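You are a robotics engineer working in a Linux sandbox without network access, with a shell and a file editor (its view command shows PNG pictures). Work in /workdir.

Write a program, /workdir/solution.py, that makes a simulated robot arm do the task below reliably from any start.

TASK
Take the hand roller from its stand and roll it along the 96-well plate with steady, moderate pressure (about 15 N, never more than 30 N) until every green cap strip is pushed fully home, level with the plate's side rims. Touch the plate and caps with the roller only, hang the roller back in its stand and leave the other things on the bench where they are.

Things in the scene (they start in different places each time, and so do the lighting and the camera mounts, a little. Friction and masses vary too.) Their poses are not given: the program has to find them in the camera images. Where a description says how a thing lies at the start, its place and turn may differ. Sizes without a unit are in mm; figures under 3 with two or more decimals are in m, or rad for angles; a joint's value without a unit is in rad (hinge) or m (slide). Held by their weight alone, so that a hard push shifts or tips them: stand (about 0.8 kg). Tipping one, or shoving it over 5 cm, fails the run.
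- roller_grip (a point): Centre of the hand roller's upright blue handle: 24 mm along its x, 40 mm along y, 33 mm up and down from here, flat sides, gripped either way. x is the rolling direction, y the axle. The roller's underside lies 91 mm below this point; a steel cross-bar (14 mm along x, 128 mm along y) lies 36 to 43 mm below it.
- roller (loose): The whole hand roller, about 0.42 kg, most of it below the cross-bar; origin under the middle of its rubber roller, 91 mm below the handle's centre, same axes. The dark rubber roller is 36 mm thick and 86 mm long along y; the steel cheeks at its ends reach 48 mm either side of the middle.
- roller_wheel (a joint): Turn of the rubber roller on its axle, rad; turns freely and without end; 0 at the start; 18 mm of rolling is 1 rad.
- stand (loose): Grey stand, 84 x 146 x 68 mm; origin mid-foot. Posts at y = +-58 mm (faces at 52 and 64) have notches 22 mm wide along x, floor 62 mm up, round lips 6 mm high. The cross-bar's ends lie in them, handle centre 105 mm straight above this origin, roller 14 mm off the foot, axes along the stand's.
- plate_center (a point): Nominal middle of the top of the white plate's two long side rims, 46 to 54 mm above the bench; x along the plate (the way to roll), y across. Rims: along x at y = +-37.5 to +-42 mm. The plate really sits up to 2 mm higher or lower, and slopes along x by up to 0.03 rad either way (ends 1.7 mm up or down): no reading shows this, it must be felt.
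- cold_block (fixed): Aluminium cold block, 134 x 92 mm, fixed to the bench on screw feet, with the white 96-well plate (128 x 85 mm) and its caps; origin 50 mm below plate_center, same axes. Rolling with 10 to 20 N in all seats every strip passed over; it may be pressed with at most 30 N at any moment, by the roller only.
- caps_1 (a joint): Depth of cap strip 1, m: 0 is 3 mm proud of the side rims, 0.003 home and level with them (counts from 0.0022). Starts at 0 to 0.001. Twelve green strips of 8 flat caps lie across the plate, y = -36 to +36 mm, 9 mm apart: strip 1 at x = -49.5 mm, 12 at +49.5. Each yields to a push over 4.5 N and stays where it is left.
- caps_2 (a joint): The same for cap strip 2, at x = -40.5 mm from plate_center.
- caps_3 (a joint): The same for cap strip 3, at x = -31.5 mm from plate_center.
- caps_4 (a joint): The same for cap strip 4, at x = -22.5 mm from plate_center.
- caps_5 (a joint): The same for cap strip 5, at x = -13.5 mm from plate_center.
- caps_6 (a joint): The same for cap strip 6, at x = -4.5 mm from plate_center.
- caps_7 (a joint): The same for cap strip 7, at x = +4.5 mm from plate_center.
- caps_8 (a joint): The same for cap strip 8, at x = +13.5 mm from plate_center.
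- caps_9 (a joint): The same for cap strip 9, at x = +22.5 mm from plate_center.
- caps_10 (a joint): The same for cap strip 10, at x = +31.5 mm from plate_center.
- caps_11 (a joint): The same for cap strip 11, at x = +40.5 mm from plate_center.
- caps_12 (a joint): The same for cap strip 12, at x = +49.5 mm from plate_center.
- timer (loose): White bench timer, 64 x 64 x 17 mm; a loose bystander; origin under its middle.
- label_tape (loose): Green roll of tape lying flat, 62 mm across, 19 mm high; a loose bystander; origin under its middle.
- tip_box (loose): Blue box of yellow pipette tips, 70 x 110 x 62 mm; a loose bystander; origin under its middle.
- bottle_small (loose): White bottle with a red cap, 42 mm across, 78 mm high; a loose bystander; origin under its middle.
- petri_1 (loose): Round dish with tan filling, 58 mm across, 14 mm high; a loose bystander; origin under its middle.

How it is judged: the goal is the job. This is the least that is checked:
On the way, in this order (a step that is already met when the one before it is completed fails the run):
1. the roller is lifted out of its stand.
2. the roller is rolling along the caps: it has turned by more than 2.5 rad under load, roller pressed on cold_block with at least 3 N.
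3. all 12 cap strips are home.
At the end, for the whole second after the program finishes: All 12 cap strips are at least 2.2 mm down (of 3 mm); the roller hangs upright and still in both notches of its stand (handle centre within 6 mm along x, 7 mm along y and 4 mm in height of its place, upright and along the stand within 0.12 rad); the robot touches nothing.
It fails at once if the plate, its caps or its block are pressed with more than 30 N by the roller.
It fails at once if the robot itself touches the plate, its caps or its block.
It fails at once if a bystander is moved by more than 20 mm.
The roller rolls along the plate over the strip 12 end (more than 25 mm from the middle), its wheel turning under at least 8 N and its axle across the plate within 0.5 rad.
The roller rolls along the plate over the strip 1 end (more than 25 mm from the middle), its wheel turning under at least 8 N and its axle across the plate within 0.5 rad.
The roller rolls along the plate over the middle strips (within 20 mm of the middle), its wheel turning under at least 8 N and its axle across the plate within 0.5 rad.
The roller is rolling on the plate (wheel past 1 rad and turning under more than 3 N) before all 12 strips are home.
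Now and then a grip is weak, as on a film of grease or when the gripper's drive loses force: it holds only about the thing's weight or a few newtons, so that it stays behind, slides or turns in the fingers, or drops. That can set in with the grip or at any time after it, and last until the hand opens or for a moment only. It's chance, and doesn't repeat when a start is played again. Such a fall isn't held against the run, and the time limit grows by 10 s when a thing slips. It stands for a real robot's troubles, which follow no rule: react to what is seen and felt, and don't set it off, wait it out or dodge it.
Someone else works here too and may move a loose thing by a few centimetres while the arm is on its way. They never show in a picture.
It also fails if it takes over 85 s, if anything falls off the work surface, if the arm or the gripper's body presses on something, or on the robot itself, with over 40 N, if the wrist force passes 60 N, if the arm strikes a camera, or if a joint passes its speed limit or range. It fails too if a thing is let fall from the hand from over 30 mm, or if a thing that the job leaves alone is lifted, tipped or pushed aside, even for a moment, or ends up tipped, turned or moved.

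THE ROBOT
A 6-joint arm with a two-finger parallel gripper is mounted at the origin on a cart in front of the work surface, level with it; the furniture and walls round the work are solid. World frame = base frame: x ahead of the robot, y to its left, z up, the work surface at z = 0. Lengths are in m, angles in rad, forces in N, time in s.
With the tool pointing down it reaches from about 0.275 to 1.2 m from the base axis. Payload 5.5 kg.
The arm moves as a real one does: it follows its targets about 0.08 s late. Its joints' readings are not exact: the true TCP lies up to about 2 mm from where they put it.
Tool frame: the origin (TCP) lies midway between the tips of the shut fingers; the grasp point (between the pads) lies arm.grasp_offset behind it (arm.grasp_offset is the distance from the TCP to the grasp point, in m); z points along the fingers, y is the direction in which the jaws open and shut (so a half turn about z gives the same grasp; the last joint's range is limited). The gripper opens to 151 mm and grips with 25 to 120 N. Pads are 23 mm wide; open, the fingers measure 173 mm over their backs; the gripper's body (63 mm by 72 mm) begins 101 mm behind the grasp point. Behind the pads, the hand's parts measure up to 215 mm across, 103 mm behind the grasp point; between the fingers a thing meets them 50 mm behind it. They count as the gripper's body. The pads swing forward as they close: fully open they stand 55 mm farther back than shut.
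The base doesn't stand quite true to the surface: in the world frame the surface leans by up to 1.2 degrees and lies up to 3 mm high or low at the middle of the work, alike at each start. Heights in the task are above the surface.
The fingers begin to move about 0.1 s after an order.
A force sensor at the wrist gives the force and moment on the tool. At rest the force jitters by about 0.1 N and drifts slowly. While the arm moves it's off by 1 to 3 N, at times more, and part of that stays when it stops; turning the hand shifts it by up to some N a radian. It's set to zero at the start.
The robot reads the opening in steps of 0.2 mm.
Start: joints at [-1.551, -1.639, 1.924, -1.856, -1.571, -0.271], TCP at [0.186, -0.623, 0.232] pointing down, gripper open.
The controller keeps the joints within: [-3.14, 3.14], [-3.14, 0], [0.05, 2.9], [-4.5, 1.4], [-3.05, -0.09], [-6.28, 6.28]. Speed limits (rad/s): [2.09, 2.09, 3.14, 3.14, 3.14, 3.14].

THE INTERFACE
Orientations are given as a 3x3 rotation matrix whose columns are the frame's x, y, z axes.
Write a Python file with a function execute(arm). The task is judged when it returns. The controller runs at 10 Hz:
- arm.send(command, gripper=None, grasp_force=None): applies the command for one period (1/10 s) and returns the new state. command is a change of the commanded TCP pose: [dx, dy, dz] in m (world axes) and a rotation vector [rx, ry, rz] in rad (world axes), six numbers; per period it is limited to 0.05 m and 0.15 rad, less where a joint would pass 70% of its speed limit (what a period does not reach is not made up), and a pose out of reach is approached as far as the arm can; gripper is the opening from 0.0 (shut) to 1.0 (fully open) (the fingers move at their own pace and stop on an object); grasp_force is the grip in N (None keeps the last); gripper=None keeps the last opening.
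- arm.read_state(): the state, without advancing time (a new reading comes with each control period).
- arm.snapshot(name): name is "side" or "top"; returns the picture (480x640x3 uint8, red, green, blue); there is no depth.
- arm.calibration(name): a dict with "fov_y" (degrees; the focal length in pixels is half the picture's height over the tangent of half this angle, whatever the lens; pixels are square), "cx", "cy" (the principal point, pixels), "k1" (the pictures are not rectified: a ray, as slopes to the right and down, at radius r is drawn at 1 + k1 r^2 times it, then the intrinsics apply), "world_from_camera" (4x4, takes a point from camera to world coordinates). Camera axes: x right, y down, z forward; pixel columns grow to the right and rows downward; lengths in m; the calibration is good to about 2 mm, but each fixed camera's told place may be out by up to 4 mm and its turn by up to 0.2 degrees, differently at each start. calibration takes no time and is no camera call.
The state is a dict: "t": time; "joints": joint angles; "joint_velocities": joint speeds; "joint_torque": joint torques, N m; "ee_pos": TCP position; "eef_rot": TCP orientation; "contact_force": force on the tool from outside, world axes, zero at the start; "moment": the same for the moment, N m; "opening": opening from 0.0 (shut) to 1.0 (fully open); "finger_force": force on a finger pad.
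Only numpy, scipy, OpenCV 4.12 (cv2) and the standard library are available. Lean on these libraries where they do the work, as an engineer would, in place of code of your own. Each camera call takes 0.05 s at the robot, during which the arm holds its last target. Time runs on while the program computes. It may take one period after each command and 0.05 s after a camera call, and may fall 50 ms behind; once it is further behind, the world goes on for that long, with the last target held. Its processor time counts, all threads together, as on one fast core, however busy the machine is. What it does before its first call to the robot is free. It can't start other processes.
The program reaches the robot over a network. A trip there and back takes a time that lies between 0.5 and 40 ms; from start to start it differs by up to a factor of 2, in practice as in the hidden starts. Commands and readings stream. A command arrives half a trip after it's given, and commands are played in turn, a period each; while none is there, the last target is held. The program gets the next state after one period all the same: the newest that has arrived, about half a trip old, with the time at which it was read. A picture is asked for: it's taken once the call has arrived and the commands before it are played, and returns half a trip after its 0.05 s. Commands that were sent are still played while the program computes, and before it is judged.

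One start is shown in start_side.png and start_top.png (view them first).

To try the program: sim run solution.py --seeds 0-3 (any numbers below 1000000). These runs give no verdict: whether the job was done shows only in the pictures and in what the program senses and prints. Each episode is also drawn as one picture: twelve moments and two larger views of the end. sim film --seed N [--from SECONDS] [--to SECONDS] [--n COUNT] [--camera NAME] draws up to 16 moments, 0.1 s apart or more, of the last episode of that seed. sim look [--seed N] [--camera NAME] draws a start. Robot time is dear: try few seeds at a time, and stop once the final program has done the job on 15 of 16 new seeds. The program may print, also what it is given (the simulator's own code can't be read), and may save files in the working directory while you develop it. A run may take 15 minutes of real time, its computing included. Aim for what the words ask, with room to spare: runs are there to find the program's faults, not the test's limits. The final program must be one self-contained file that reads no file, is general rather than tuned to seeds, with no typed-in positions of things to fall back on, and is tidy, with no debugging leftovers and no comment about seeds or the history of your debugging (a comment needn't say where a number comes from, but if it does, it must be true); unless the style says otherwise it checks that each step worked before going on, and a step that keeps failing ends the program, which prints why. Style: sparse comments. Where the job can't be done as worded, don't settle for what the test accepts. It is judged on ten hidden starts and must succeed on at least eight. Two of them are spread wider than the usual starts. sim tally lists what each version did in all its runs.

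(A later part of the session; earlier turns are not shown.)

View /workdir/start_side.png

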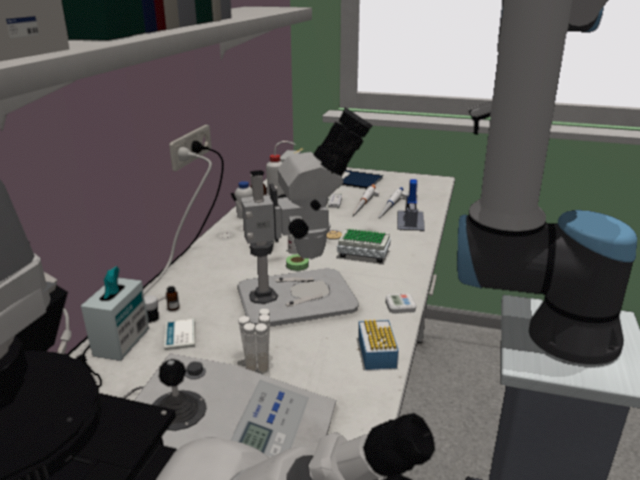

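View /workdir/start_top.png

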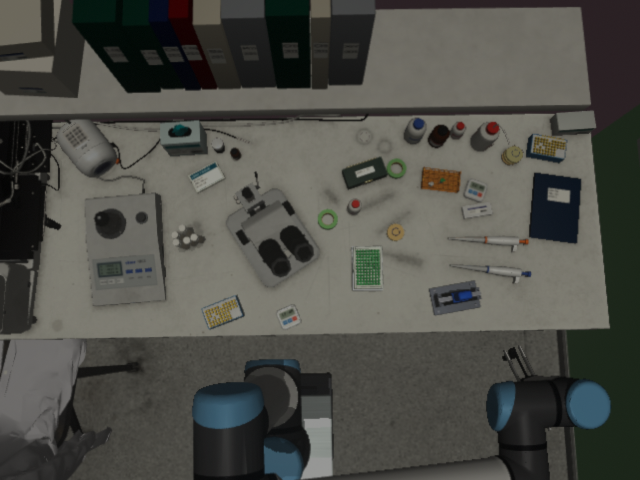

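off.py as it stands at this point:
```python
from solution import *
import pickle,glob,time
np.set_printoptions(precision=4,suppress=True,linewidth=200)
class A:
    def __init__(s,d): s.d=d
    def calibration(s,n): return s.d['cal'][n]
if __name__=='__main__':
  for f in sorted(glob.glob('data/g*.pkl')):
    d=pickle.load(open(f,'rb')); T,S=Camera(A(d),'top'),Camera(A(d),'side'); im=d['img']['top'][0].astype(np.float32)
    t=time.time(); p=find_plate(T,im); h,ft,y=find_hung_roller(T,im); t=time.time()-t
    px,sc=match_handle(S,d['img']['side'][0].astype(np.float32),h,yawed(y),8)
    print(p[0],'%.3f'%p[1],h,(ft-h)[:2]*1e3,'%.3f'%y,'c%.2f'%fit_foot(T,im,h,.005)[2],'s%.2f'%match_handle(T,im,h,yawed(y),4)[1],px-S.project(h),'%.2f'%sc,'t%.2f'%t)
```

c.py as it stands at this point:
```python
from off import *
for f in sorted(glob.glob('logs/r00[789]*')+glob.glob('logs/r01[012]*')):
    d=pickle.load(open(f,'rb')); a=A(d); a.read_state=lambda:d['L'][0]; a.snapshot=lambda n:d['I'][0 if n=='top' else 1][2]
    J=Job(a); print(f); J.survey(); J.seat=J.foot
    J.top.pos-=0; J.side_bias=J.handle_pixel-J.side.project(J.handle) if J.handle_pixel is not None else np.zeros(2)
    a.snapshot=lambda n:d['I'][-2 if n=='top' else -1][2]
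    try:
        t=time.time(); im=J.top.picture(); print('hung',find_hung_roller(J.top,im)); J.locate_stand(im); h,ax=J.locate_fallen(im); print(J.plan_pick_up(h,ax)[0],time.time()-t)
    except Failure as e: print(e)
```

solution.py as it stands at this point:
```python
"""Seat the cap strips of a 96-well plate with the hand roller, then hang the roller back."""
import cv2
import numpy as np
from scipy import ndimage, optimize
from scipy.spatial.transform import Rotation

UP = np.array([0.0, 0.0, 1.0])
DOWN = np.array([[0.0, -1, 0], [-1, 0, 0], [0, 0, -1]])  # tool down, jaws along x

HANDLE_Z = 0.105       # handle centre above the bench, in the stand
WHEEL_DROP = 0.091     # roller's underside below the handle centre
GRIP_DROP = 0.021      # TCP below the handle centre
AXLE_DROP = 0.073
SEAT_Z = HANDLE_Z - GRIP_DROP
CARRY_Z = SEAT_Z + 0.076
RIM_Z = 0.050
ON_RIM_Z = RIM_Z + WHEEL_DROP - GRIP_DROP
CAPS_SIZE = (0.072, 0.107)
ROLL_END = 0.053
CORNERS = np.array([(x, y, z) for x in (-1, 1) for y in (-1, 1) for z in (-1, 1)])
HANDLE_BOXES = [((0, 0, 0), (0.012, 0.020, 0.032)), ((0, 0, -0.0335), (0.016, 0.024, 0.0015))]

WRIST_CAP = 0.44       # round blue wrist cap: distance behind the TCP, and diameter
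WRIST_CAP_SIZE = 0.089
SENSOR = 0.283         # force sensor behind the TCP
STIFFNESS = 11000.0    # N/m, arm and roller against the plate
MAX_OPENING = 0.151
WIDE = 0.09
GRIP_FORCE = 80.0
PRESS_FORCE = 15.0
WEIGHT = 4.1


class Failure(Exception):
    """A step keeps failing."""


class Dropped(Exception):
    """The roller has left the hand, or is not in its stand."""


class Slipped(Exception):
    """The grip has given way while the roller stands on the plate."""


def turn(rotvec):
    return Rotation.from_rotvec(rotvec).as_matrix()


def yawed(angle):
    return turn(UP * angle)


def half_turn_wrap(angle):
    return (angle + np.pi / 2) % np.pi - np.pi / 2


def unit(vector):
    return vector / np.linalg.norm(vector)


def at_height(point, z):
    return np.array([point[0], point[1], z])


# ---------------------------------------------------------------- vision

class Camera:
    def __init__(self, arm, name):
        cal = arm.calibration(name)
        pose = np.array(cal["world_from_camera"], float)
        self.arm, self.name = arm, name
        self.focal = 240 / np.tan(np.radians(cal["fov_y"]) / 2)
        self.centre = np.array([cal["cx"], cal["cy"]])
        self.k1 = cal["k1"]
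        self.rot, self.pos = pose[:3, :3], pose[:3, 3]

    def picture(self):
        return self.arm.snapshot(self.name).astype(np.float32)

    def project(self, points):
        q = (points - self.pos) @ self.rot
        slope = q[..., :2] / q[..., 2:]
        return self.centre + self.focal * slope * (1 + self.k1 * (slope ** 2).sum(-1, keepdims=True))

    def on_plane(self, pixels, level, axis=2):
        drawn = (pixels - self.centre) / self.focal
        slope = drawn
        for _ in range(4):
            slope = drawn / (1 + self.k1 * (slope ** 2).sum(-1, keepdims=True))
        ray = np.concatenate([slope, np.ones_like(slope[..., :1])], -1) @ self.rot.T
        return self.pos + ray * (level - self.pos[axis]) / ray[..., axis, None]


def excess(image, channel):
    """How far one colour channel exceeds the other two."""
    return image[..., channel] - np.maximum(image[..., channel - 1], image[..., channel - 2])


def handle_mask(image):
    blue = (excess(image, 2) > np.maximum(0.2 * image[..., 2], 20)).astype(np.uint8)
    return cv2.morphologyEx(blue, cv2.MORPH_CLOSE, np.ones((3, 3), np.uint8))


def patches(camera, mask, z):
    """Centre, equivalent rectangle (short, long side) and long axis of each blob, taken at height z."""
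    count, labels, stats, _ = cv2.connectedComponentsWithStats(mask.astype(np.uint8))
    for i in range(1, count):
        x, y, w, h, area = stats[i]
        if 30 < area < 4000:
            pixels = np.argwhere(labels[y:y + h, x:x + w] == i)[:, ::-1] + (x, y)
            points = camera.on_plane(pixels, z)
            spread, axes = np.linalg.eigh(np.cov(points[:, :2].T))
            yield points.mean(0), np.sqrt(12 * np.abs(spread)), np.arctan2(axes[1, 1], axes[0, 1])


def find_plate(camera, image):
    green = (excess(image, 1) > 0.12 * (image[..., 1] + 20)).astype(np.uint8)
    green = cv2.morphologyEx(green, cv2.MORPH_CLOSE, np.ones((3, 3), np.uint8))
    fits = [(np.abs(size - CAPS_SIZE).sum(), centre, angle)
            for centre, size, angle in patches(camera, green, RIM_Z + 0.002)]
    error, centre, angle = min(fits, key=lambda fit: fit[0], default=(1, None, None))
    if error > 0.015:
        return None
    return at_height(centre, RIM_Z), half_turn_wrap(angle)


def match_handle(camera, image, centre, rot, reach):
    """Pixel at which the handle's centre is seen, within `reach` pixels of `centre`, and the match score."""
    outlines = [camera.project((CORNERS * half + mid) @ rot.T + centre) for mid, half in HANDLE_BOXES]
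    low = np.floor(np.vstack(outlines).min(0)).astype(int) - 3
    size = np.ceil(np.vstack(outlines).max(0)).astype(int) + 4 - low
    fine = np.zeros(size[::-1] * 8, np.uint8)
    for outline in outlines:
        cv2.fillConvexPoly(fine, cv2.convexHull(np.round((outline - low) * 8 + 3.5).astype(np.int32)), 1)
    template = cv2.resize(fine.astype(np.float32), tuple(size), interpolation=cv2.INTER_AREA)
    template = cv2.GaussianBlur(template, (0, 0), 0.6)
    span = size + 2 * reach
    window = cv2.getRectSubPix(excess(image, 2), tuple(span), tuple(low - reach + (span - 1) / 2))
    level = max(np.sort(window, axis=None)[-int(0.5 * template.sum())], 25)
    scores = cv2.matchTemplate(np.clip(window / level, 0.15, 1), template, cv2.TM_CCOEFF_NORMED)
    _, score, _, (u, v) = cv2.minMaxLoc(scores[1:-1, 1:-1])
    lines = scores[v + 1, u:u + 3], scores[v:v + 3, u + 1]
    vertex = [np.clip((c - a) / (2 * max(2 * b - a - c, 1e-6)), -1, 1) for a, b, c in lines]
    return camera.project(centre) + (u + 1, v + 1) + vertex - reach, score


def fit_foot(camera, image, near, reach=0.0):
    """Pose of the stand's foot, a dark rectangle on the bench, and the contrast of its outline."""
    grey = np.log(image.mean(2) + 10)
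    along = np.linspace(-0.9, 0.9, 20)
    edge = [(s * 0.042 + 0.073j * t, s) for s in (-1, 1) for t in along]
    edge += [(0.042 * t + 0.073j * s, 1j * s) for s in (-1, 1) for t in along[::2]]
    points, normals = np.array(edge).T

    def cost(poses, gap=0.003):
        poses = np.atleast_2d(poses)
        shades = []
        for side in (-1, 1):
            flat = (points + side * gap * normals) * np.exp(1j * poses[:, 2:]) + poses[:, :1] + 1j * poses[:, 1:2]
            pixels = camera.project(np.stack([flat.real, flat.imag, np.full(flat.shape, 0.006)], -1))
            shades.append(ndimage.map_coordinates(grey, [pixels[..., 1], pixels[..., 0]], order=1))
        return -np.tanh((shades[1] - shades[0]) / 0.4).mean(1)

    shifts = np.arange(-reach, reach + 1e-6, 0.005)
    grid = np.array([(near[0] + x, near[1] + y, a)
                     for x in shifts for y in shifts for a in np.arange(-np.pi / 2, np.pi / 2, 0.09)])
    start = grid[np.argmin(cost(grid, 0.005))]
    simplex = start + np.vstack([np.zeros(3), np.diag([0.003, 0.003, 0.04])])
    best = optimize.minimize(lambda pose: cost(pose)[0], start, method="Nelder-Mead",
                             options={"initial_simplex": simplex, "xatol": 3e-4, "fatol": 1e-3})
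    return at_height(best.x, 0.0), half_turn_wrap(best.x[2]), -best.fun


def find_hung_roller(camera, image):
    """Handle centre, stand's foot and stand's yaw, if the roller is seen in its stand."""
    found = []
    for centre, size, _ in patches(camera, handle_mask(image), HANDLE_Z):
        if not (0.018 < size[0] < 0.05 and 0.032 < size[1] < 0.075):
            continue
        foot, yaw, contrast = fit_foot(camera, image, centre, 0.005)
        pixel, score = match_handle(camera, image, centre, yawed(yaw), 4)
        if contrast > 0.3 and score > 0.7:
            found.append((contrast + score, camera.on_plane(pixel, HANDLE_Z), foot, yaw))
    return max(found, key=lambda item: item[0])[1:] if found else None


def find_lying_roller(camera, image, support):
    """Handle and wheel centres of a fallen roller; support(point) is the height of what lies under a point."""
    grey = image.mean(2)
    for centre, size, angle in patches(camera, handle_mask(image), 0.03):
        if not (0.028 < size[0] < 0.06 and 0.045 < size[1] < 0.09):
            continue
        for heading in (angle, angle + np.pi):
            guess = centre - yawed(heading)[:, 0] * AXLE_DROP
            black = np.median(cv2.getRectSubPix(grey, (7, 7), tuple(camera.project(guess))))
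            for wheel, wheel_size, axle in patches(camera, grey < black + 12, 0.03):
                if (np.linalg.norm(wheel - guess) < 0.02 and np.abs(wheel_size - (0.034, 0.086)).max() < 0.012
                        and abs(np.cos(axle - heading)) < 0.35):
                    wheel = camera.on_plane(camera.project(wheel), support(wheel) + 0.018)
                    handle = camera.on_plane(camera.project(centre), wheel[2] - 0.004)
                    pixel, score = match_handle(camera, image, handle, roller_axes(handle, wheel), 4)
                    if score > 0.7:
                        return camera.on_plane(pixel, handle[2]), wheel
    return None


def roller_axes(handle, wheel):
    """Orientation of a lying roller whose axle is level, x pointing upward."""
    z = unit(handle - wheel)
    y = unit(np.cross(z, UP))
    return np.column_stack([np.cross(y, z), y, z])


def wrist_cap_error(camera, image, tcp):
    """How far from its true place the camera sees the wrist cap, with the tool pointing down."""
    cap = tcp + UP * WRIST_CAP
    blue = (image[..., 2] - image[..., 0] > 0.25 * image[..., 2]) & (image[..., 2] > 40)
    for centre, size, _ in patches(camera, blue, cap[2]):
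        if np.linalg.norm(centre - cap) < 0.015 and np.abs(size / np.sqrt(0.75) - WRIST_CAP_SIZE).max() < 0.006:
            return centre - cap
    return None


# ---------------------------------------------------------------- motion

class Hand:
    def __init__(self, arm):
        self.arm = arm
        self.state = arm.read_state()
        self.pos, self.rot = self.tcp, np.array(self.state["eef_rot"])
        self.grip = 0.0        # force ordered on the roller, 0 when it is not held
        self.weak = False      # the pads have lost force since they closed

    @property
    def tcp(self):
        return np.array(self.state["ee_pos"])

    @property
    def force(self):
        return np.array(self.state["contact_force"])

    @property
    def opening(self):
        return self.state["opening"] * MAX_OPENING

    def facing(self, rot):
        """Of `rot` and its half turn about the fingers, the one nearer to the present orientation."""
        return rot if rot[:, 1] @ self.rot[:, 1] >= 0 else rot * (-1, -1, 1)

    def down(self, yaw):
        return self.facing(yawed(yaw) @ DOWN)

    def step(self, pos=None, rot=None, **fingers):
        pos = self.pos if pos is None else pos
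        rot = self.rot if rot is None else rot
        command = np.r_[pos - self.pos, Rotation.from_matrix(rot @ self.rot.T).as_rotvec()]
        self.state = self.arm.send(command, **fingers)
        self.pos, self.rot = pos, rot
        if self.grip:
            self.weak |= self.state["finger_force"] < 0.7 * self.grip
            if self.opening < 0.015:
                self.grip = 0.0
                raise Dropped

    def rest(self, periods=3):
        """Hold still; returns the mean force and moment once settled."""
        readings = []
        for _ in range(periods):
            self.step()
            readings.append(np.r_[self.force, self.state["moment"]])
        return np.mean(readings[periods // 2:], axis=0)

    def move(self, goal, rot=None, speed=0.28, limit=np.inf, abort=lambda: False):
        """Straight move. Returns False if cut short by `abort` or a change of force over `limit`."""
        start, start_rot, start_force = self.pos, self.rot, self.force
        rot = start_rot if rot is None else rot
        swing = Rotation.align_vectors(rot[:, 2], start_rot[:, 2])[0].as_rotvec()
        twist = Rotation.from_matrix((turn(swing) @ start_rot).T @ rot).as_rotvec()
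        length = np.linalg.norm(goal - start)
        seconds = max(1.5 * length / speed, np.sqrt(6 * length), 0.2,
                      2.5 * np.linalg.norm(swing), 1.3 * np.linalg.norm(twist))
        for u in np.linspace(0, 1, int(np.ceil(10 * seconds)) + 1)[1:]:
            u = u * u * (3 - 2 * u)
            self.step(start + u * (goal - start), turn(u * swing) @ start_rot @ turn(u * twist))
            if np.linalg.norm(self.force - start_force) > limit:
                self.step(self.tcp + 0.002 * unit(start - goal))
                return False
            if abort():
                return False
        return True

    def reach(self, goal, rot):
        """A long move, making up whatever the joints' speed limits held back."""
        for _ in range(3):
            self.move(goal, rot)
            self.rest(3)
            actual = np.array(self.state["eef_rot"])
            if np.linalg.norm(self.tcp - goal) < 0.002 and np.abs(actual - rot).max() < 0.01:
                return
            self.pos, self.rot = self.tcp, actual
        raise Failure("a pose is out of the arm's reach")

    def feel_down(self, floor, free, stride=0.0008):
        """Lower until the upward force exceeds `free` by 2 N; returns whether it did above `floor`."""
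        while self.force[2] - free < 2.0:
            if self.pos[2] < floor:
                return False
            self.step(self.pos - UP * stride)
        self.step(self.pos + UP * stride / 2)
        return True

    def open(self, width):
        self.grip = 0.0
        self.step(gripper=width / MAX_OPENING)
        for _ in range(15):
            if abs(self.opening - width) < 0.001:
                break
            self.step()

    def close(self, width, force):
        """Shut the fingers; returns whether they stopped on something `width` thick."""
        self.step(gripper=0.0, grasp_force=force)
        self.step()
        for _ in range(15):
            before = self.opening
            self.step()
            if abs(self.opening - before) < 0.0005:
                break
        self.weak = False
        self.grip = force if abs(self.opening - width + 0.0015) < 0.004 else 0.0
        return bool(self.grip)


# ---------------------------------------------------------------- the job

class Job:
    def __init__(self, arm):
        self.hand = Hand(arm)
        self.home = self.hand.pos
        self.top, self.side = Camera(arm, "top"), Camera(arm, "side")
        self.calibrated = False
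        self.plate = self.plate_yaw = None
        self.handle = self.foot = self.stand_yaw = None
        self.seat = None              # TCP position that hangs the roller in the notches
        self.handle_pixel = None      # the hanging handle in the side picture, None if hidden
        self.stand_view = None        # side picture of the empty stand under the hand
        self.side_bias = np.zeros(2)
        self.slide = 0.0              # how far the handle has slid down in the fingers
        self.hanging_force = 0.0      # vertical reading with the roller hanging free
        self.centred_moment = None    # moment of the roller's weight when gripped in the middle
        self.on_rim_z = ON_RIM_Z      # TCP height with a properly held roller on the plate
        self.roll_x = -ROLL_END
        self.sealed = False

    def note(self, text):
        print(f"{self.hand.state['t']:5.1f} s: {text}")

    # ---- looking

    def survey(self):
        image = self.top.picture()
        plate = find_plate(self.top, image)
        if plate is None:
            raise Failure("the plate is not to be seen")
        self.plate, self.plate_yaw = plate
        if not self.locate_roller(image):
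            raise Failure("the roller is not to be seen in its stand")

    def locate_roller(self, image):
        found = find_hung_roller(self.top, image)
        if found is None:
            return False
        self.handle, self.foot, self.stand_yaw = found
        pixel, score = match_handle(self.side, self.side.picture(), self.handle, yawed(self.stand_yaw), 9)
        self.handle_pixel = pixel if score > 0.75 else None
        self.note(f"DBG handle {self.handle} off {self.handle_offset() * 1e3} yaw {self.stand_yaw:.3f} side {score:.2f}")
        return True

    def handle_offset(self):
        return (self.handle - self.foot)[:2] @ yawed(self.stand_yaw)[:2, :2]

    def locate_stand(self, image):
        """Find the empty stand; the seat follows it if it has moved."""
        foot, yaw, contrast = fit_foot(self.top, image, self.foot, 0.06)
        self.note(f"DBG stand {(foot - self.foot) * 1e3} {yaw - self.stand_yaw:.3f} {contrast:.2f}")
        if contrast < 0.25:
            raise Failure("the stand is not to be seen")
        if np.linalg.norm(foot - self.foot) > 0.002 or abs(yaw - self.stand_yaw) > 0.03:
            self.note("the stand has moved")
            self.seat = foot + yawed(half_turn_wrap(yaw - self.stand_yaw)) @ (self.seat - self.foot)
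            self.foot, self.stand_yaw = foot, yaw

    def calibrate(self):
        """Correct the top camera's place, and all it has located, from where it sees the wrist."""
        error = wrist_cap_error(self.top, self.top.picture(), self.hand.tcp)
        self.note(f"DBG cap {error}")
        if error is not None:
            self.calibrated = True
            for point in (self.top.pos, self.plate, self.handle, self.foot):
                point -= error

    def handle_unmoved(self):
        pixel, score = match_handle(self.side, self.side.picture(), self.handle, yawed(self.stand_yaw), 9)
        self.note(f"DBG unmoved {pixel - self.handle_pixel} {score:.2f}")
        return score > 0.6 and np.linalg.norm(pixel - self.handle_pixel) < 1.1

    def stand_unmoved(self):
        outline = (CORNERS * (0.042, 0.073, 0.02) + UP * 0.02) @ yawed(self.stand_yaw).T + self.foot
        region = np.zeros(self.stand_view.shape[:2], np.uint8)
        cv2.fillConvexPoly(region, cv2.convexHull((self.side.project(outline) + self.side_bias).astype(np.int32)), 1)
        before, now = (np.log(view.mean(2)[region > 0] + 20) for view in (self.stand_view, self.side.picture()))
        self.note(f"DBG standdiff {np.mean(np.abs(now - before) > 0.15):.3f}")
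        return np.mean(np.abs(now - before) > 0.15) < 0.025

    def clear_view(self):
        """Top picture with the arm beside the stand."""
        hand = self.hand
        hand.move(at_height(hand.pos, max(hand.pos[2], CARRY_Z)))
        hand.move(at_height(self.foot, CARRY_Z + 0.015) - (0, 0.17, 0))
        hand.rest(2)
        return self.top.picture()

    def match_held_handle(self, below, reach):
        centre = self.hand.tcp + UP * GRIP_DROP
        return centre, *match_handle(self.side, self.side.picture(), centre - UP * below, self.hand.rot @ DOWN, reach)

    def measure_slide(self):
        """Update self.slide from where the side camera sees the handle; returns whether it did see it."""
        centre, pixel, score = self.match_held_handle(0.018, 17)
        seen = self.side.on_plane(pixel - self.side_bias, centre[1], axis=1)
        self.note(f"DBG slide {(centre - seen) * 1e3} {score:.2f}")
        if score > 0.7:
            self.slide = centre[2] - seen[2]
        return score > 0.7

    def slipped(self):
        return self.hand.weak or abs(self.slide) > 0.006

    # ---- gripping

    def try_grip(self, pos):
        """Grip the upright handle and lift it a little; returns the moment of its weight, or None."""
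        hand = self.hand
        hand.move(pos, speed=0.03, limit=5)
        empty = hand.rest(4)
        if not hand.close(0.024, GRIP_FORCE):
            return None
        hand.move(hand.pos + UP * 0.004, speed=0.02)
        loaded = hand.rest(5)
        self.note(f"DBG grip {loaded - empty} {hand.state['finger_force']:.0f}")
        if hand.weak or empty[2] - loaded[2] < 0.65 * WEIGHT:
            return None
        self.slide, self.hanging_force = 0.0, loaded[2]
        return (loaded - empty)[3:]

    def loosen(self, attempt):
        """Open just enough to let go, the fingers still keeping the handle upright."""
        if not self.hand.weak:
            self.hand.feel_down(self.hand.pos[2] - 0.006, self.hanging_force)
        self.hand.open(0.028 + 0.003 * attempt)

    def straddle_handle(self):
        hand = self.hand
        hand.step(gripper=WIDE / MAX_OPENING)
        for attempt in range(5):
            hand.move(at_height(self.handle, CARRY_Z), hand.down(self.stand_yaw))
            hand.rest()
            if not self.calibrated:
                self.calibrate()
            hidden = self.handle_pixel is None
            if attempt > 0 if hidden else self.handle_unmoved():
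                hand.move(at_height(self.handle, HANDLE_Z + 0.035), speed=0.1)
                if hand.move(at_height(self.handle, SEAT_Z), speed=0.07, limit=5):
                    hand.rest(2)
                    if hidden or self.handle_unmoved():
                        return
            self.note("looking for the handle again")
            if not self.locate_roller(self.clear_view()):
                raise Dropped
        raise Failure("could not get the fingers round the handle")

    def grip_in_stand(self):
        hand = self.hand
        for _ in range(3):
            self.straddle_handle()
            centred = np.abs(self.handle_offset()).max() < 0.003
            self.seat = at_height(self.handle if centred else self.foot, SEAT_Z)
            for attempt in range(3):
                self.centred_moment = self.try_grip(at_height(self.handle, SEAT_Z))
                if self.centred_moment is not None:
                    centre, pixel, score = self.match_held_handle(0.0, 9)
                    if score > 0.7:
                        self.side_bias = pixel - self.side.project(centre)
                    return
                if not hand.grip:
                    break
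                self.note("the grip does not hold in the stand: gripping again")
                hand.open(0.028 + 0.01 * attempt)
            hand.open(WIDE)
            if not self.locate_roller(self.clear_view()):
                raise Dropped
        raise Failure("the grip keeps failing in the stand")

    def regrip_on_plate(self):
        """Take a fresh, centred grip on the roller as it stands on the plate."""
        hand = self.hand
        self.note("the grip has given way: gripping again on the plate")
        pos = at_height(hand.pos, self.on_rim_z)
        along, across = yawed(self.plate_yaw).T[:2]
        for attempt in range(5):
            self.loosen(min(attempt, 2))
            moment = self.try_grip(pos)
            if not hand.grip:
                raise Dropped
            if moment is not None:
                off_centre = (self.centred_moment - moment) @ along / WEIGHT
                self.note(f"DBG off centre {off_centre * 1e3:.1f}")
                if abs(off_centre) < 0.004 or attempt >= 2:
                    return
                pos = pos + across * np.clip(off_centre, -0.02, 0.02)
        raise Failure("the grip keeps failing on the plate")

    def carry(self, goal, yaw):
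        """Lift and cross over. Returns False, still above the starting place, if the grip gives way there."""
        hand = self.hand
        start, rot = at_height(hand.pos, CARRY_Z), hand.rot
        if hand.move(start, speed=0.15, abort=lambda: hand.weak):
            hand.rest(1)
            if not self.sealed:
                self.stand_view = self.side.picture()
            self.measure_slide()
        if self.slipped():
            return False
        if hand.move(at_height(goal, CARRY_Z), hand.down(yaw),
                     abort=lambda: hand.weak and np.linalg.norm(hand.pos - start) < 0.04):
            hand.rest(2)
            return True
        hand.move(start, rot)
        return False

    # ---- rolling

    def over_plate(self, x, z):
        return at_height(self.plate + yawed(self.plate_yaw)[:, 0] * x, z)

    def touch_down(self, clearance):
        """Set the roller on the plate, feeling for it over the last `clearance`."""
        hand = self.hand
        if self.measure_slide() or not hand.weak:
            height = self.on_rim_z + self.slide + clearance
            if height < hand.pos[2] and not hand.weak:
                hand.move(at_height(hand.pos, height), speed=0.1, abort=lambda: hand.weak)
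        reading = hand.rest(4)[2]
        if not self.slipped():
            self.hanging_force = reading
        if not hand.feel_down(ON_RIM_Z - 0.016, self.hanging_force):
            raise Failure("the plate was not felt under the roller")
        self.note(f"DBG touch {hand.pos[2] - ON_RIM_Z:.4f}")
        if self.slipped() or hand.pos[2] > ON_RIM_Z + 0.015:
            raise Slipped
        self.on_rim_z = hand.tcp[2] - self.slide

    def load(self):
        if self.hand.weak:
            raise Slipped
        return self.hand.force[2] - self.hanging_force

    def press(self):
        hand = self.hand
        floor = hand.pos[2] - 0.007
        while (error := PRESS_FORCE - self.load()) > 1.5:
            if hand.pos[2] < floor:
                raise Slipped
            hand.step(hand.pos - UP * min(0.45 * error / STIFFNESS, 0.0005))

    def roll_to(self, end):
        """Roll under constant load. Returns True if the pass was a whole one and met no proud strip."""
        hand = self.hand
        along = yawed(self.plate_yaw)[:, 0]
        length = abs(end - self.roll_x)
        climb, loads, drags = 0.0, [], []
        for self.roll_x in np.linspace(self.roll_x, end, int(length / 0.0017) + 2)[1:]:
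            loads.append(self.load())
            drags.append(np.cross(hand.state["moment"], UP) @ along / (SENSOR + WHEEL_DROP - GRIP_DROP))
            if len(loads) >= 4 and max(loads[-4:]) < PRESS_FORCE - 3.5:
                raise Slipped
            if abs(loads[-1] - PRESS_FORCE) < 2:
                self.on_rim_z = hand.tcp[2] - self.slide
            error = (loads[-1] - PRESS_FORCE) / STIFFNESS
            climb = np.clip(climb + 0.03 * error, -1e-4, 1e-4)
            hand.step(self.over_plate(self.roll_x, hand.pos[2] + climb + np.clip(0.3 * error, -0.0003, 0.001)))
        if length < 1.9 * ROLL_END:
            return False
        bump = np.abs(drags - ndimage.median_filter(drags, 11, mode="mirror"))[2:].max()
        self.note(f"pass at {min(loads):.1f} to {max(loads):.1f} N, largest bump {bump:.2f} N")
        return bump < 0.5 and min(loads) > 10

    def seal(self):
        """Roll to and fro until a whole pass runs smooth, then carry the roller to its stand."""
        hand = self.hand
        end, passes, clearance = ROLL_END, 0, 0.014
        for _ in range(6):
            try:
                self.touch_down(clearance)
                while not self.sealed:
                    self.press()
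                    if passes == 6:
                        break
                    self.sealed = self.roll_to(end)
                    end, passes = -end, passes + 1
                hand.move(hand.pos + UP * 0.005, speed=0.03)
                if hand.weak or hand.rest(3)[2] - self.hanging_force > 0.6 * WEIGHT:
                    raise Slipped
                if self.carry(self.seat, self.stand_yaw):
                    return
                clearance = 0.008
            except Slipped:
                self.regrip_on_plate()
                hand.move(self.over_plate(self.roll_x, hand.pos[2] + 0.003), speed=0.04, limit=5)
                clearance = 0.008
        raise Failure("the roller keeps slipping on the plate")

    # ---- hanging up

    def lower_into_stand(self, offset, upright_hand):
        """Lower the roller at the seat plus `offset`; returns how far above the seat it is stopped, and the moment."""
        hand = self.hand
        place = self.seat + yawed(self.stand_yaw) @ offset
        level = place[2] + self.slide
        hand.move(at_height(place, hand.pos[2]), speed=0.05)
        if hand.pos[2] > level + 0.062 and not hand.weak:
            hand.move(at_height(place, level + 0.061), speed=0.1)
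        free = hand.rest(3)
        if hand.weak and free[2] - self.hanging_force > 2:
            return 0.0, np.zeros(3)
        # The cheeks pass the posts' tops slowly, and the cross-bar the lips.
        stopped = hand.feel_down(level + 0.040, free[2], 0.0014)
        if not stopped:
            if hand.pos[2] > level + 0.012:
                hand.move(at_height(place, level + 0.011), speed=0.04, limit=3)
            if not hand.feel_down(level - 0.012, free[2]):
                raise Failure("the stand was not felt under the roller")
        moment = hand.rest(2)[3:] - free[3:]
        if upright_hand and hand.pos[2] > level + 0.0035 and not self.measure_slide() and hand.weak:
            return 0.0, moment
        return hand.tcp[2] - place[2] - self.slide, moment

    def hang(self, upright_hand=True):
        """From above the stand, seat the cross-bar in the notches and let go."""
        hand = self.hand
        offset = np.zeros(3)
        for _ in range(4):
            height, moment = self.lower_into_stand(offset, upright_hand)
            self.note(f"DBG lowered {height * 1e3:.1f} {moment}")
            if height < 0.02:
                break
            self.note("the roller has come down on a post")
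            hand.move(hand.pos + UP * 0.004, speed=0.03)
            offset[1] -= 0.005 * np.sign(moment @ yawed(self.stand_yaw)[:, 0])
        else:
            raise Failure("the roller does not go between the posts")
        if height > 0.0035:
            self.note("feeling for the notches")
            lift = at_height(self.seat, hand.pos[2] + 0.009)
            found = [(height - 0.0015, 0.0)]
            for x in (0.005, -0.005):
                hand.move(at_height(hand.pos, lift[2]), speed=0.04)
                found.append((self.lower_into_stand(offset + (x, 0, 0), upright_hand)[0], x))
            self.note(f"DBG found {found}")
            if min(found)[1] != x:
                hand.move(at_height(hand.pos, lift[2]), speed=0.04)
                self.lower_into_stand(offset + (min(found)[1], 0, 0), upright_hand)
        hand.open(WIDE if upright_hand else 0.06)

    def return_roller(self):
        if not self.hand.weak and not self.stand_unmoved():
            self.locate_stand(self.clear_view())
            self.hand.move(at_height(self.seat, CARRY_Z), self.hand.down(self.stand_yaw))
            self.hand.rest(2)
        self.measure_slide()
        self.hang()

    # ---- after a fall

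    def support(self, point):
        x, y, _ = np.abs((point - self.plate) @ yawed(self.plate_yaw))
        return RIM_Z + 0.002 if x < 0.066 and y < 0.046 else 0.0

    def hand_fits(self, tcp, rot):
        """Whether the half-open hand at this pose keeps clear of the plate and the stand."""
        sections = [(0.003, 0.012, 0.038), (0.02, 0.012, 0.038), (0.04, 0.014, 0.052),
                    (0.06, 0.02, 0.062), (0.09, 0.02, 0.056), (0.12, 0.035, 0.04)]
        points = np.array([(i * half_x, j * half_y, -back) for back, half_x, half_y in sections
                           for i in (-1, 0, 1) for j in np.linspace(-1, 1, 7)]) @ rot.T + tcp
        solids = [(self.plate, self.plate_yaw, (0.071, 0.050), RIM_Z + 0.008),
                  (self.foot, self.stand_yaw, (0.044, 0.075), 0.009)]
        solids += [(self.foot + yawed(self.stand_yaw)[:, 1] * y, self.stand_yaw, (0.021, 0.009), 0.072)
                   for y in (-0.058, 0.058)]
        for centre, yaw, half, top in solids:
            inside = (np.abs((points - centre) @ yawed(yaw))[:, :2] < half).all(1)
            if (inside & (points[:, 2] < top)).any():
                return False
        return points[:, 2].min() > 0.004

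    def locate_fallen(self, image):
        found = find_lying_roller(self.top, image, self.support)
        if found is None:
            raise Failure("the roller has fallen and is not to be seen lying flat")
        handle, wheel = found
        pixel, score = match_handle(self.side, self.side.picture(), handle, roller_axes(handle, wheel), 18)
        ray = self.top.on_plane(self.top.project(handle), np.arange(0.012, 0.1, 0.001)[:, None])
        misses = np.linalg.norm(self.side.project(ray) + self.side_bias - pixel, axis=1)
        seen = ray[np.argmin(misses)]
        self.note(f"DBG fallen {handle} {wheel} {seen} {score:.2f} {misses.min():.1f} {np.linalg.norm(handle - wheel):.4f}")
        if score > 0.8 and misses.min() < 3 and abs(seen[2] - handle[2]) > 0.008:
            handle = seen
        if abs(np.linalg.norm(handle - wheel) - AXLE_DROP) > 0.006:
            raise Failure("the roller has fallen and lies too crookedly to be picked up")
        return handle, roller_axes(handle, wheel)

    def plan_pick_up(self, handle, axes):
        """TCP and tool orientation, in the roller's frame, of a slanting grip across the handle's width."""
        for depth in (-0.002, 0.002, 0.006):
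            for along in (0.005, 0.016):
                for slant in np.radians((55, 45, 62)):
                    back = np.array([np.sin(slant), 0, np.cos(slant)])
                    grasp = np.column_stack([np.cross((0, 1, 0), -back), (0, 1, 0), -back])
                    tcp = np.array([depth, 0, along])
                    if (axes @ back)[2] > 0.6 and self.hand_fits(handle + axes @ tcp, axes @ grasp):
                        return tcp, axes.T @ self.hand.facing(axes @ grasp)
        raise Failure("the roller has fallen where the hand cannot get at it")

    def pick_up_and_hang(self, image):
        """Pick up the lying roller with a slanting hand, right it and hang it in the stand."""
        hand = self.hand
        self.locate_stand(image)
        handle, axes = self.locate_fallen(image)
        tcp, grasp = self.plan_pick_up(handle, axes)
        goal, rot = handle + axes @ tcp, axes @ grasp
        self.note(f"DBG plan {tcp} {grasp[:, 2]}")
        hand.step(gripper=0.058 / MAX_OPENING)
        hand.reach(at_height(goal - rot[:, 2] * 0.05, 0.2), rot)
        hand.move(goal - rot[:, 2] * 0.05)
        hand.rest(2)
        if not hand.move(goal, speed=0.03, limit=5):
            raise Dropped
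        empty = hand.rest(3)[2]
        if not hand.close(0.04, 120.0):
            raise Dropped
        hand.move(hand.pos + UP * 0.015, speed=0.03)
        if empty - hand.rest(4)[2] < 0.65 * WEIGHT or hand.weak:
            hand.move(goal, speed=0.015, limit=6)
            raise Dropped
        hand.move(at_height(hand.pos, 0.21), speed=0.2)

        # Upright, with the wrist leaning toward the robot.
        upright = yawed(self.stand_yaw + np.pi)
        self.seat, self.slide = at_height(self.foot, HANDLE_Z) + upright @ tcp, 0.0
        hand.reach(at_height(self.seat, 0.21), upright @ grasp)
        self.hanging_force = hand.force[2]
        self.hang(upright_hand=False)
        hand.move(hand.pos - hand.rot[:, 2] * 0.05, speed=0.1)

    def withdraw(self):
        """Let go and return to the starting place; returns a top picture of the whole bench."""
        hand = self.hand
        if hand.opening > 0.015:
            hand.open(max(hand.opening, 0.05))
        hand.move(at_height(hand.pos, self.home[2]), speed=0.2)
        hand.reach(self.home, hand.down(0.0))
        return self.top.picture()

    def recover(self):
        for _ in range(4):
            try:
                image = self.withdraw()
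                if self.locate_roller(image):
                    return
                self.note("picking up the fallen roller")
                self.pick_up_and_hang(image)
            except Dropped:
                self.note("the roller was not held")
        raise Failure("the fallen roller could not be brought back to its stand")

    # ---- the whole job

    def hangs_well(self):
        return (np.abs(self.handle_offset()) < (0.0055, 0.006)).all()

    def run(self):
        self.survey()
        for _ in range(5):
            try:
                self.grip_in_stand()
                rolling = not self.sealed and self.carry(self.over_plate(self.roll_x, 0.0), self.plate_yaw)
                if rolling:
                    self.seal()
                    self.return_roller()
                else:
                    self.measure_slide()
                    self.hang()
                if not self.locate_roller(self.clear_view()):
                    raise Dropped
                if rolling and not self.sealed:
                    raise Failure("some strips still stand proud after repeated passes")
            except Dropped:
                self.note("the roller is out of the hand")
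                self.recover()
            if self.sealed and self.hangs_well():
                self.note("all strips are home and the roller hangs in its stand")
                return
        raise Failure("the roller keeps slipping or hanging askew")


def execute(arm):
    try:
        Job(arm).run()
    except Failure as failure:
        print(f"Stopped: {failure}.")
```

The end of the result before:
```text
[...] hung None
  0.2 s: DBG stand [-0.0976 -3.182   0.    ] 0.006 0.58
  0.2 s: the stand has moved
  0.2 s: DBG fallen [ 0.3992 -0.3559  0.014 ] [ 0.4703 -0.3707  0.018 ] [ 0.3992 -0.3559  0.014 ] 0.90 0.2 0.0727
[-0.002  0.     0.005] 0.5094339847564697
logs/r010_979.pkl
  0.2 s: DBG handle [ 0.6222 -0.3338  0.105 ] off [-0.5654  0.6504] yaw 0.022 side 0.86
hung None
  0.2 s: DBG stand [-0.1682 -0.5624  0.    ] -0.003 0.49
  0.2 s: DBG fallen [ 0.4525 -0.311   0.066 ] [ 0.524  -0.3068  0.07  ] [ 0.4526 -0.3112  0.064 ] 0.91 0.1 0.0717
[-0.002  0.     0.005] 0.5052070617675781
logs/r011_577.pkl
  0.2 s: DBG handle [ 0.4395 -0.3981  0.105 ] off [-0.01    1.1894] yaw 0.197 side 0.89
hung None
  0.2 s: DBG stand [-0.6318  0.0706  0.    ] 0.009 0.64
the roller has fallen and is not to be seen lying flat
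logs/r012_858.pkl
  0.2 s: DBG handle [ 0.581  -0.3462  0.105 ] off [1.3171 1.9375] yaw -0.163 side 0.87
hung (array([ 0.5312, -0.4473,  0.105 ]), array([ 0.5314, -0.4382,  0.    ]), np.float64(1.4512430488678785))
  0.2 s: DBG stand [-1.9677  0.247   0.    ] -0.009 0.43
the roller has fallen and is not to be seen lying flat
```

```bash
cd /workdir; cat > c2.py <<'E'
from off import *
S=[]
for f in sorted(glob.glob('data/g*.pkl')):
    d=pickle.load(open(f,'rb')); S.append((Camera(A(d),'top'),d['img']['top'][0].astype(np.float32)))
for f in sorted(glob.glob('logs/r00[789]*')+glob.glob('logs/r01[012]*')):
    d=pickle.load(open(f,'rb')); S.append((Camera(A(d),'top'),d['I'][0][2].astype(np.float32)))
if __name__=='__main__':
  xs,ys=np.meshgrid(np.arange(.06,-.06,-.0005),np.arange(.09,-.09,-.0005),indexing='ij'); R=[]
  for C,im in S:
    h,ft,y=find_hung_roller(C,im); P=np.stack([xs,ys,0*xs+.006],-1)@yawed(y).T+at_height(h,0); u=C.project(P).astype(np.float32)
    r=cv2.remap(im,u[...,0],u[...,1],cv2.INTER_CUBIC); R.append(r/np.percentile(r,90)*220)
  R+= [np.mean(R,0)]*2
  cv2.imwrite('t.png',np.clip(np.vstack([np.hstack(R[i:i+4]) for i in range(0,20,4)]),0,255)[...,::-1])
E
python3 c2.py
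```

View /workdir/t.png

```text
[ WARN:0@1.515] global loadsave.cpp:1063 imwrite_ Unsupported depth image for selected encoder is fallbacked to CV_8U.
```

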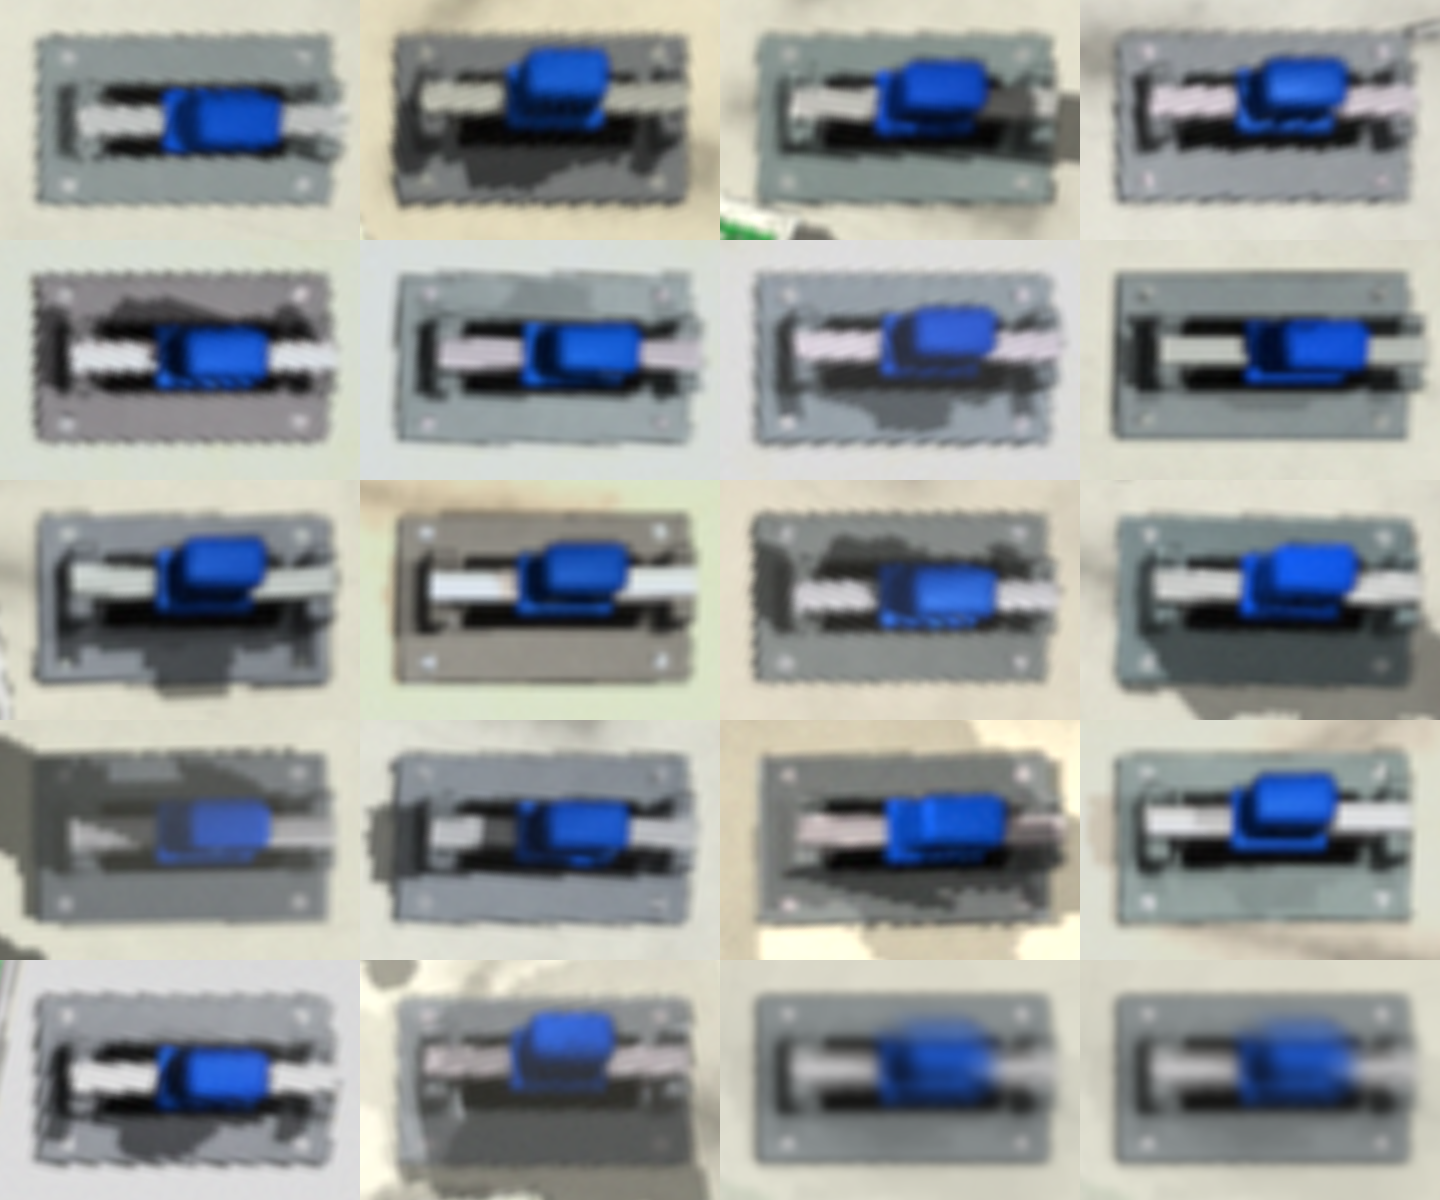

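```bash
cd /workdir; cat > edit2.py <<'E'
s=open('solution.py').read()
a=s.index('def fit_foot'); b=s.index('def find_lying_roller')
s=s[:a]+'''def fit_foot(camera, image, near, reach, yaws):
    """Pose of the stand's foot, a dark rectangle with four bright screws, and the contrast of its outline."""
    grey = np.log(image.mean(2) + 10)
    along = np.linspace(-0.9, 0.9, 20)
    edge = [(s * 0.042 + 0.073j * t, s) for s in (-1, 1) for t in along]
    edge += [(0.042 * t + 0.073j * s, 1j * s) for s in (-1, 1) for t in along[::2]]
    points, normals = np.array(edge).T
    screws = np.array([x * 0.032 + 0.0585j * y for x in (-1, 1) for y in (-1, 1)])
    ring = 0.006 * np.exp(1j * np.pi / 4 * np.arange(8))

    def shade(poses, spots):
        flat = spots * np.exp(1j * poses[:, 2:]) + poses[:, :1] + 1j * poses[:, 1:2]
        pixels = camera.project(np.stack([flat.real, flat.imag, np.full(flat.shape, 0.007)], -1))
        return ndimage.map_coordinates(grey, [pixels[..., 1], pixels[..., 0]], order=1)

    def contrast(poses, gap):
        return np.tanh((shade(poses, points + gap * normals) - shade(poses, points - gap * normals)) / 0.4).mean(1)

    def cost(poses):
        around = np.median([shade(poses, screws + offset) for offset in ring], axis=0)
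        return -contrast(poses, 0.003) - np.tanh((shade(poses, screws) - around) / 0.3).mean(1)

    def grid(centre, shifts, angles):
        return np.array([(centre[0] + x, centre[1] + y, a) for x in shifts for y in shifts for a in angles])

    poses = grid(near, np.arange(-reach, reach + 1e-6, 0.005), yaws)
    start = poses[np.argmax(contrast(poses, 0.005))]
    poses = grid(start, np.linspace(-0.006, 0.006, 7), start[2] + np.linspace(-0.06, 0.06, 5))
    start = poses[np.argmin(cost(poses))]
    simplex = start + np.vstack([np.zeros(3), np.diag([0.0015, 0.0015, 0.02])])
    best = optimize.minimize(lambda pose: cost(pose[None])[0], start, method="Nelder-Mead",
                             options={"initial_simplex": simplex, "xatol": 3e-4, "fatol": 2e-3}).x
    return at_height(best, 0.0), half_turn_wrap(best[2]), contrast(best[None], 0.003)[0]


def find_hung_roller(camera, image, yaws):
    """Handle centre, stand's foot and stand's yaw, if the roller is seen in its stand."""
    found = []
    for centre, size, _ in patches(camera, handle_mask(image), HANDLE_Z):
        if not (0.018 < size[0] < 0.05 and 0.032 < size[1] < 0.075):
            continue
        foot, yaw, contrast = fit_foot(camera, image, centre, 0.01, yaws)
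        pixel, score = match_handle(camera, image, centre, yawed(yaw), 4)
        if contrast > 0.3 and score > 0.75:
            found.append((contrast + score, camera.on_plane(pixel, HANDLE_Z), foot, yaw))
    return max(found, key=lambda item: item[0])[1:] if found else None


'''+s[b:]
s=s.replace('''        found = find_hung_roller(self.top, image)
        if found is None:
            return False
''','''        found = find_hung_roller(self.top, image, self.stand_yaws())
        if found is None or self.foot is not None and np.linalg.norm(found[1] - self.foot) > 0.09:
            return False
''')
s=s.replace('''    def locate_roller(self''','''    def stand_yaws(self):
        if self.stand_yaw is None:
            return np.arange(-np.pi / 2, np.pi / 2, 0.08)
        return self.stand_yaw + np.linspace(-0.64, 0.64, 17)

    def locate_roller(self''')
s=s.replace("fit_foot(self.top, image, self.foot, 0.06)","fit_foot(self.top, image, self.foot, 0.06, self.stand_yaws())")
s=s.replace('''            raise Failure("the roller is not to be seen in its stand")
''','''            raise Failure("the roller is not to be seen in its stand")
        self.lean = at_height(self.handle - self.foot, 0.0)
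''')
s=s.replace('''        self.seat = None  ''','''        self.lean = np.zeros(3)       # from above the foot's middle to the handle, as first seen
        self.seat = None  ''')
s=s.replace("return (self.handle - self.foot)[:2]","return (self.handle - self.foot - self.lean)[:2]")
s=s.replace('''            centred = np.abs(self.handle_offset()).max() < 0.003
            self.seat = at_height(self.handle if centred else self.foot, SEAT_Z)
''','''            self.seat = at_height(self.foot + self.lean, SEAT_Z)
''')
s=s.replace("at_height(self.foot, HANDLE_Z) + upright","at_height(self.foot + self.lean, HANDLE_Z) + upright")
open('solution.py','w').write(s)
E
python3 edit2.py; cat > c3.py <<'E'
from c2 import *
O=[]
for C,im in S:
    t=time.time();h,ft,y=find_hung_roller(C,im,np.arange(-1.57,1.57,.08));t=time.time()-t; O.append((ft-h)[:2]*1e3); print(O[-1],'%.3f %.2f'%(y,t))
print(np.mean(O,0),np.std(O,0))
E
python3 c3.py; sed -i "s/print('hung',find_hung_roller(J.top,im))/print('hung',J.locate_roller(im))/" c.py; python3 c.py
```

```text
[ 0.194  -2.3091] 0.256 0.14
[-0.0855 -1.0474] -0.298 0.08
[ 0.3516 -2.8717] 0.094 0.15
[ 0.9523 -3.3089] -0.232 0.16
[ 0.6868 -0.167 ] 0.305 0.07
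[ 0.4038 -3.1637] 0.021 0.07
[-1.0091 -1.5724] -0.230 0.08
[ 1.445  -2.3487] -0.032 0.08
[-1.3956 -1.2086] -0.045 0.16
[ 1.2482 -1.7517] -0.020 0.07
[ 1.6858 -0.4742] 0.274 0.07
[-0.1951 -2.7061] 0.082 0.07
[ 1.2203 -0.2791] -0.036 0.08
[ 1.1808 -1.4939] 0.103 0.30
[-0.5722 -2.8316] -0.034 0.09
[ 1.6617 -1.5769] 0.017 0.07
[ 0.0892 -2.056 ] 0.195 0.33
[-0.7287 -0.9604] -0.165 0.07
[ 0.3963 -1.7848] [0.9094 0.953 ]
logs/r007_255.pkl
  0.2 s: DBG handle [ 0.4388 -0.4289  0.105 ] off [-1.2306  0.2343] yaw -0.036 side 0.91
hung False
  0.2 s: DBG stand [-0.105  -0.0272  0.    ] -0.006 0.50
the roller has fallen and is not to be seen lying flat
logs/r008_513.pkl
  0.2 s: DBG handle [ 0.4817 -0.4224  0.105 ] off [-1.0129  1.5759] yaw 0.103 side 0.91
hung False
  0.2 s: DBG stand [-37.009   -2.6233   0.    ] 0.277 0.46
  0.2 s: the stand has moved
the roller has fallen and is not to be seen lying flat
logs/r009_971.pkl
  0.2 s: DBG handle [ 0.4538 -0.5185  0.105 ] off [0.5103 2.8591] yaw -0.033 side 0.89
hung False
  0.2 s: DBG stand [ 0.4903 -0.5817  0.    ] 0.012 0.55
  0.2 s: DBG fallen [ 0.3992 -0.3559  0.014 ] [ 0.4703 -0.3707  0.018 ] [ 0.3992 -0.3559  0.014 ] 0.90 0.2 0.0727
[-0.002  0.     0.005] 0.3548717498779297
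logs/r010_979.pkl
  0.2 s: DBG handle [ 0.6223 -0.3338  0.105 ] off [-0.9627  2.5491] yaw 0.033 side 0.87
hung False
  0.2 s: DBG stand [-0.0656 -0.0822  0.    ] 0.003 0.47
  0.2 s: DBG fallen [ 0.4525 -0.311   0.066 ] [ 0.524  -0.3068  0.07  ] [ 0.4526 -0.3112  0.064 ] 0.91 0.1 0.0717
[-0.002  0.     0.005] 0.40702128410339355
logs/r011_577.pkl
  0.2 s: DBG handle [ 0.4395 -0.3981  0.105 ] off [0.3321 1.9904] yaw 0.195 side 0.89
hung False
  0.2 s: DBG stand [-0.5237  0.078   0.    ] -0.005 0.63
the roller has fallen and is not to be seen lying flat
logs/r012_858.pkl
  0.2 s: DBG handle [ 0.5811 -0.3463  0.105 ] off [0.6398 1.1025] yaw -0.166 side 0.87
hung False
  0.2 s: DBG stand [-0.4439 -0.0549  0.    ] 0.005 0.37
the roller has fallen and is not to be seen lying flat
```

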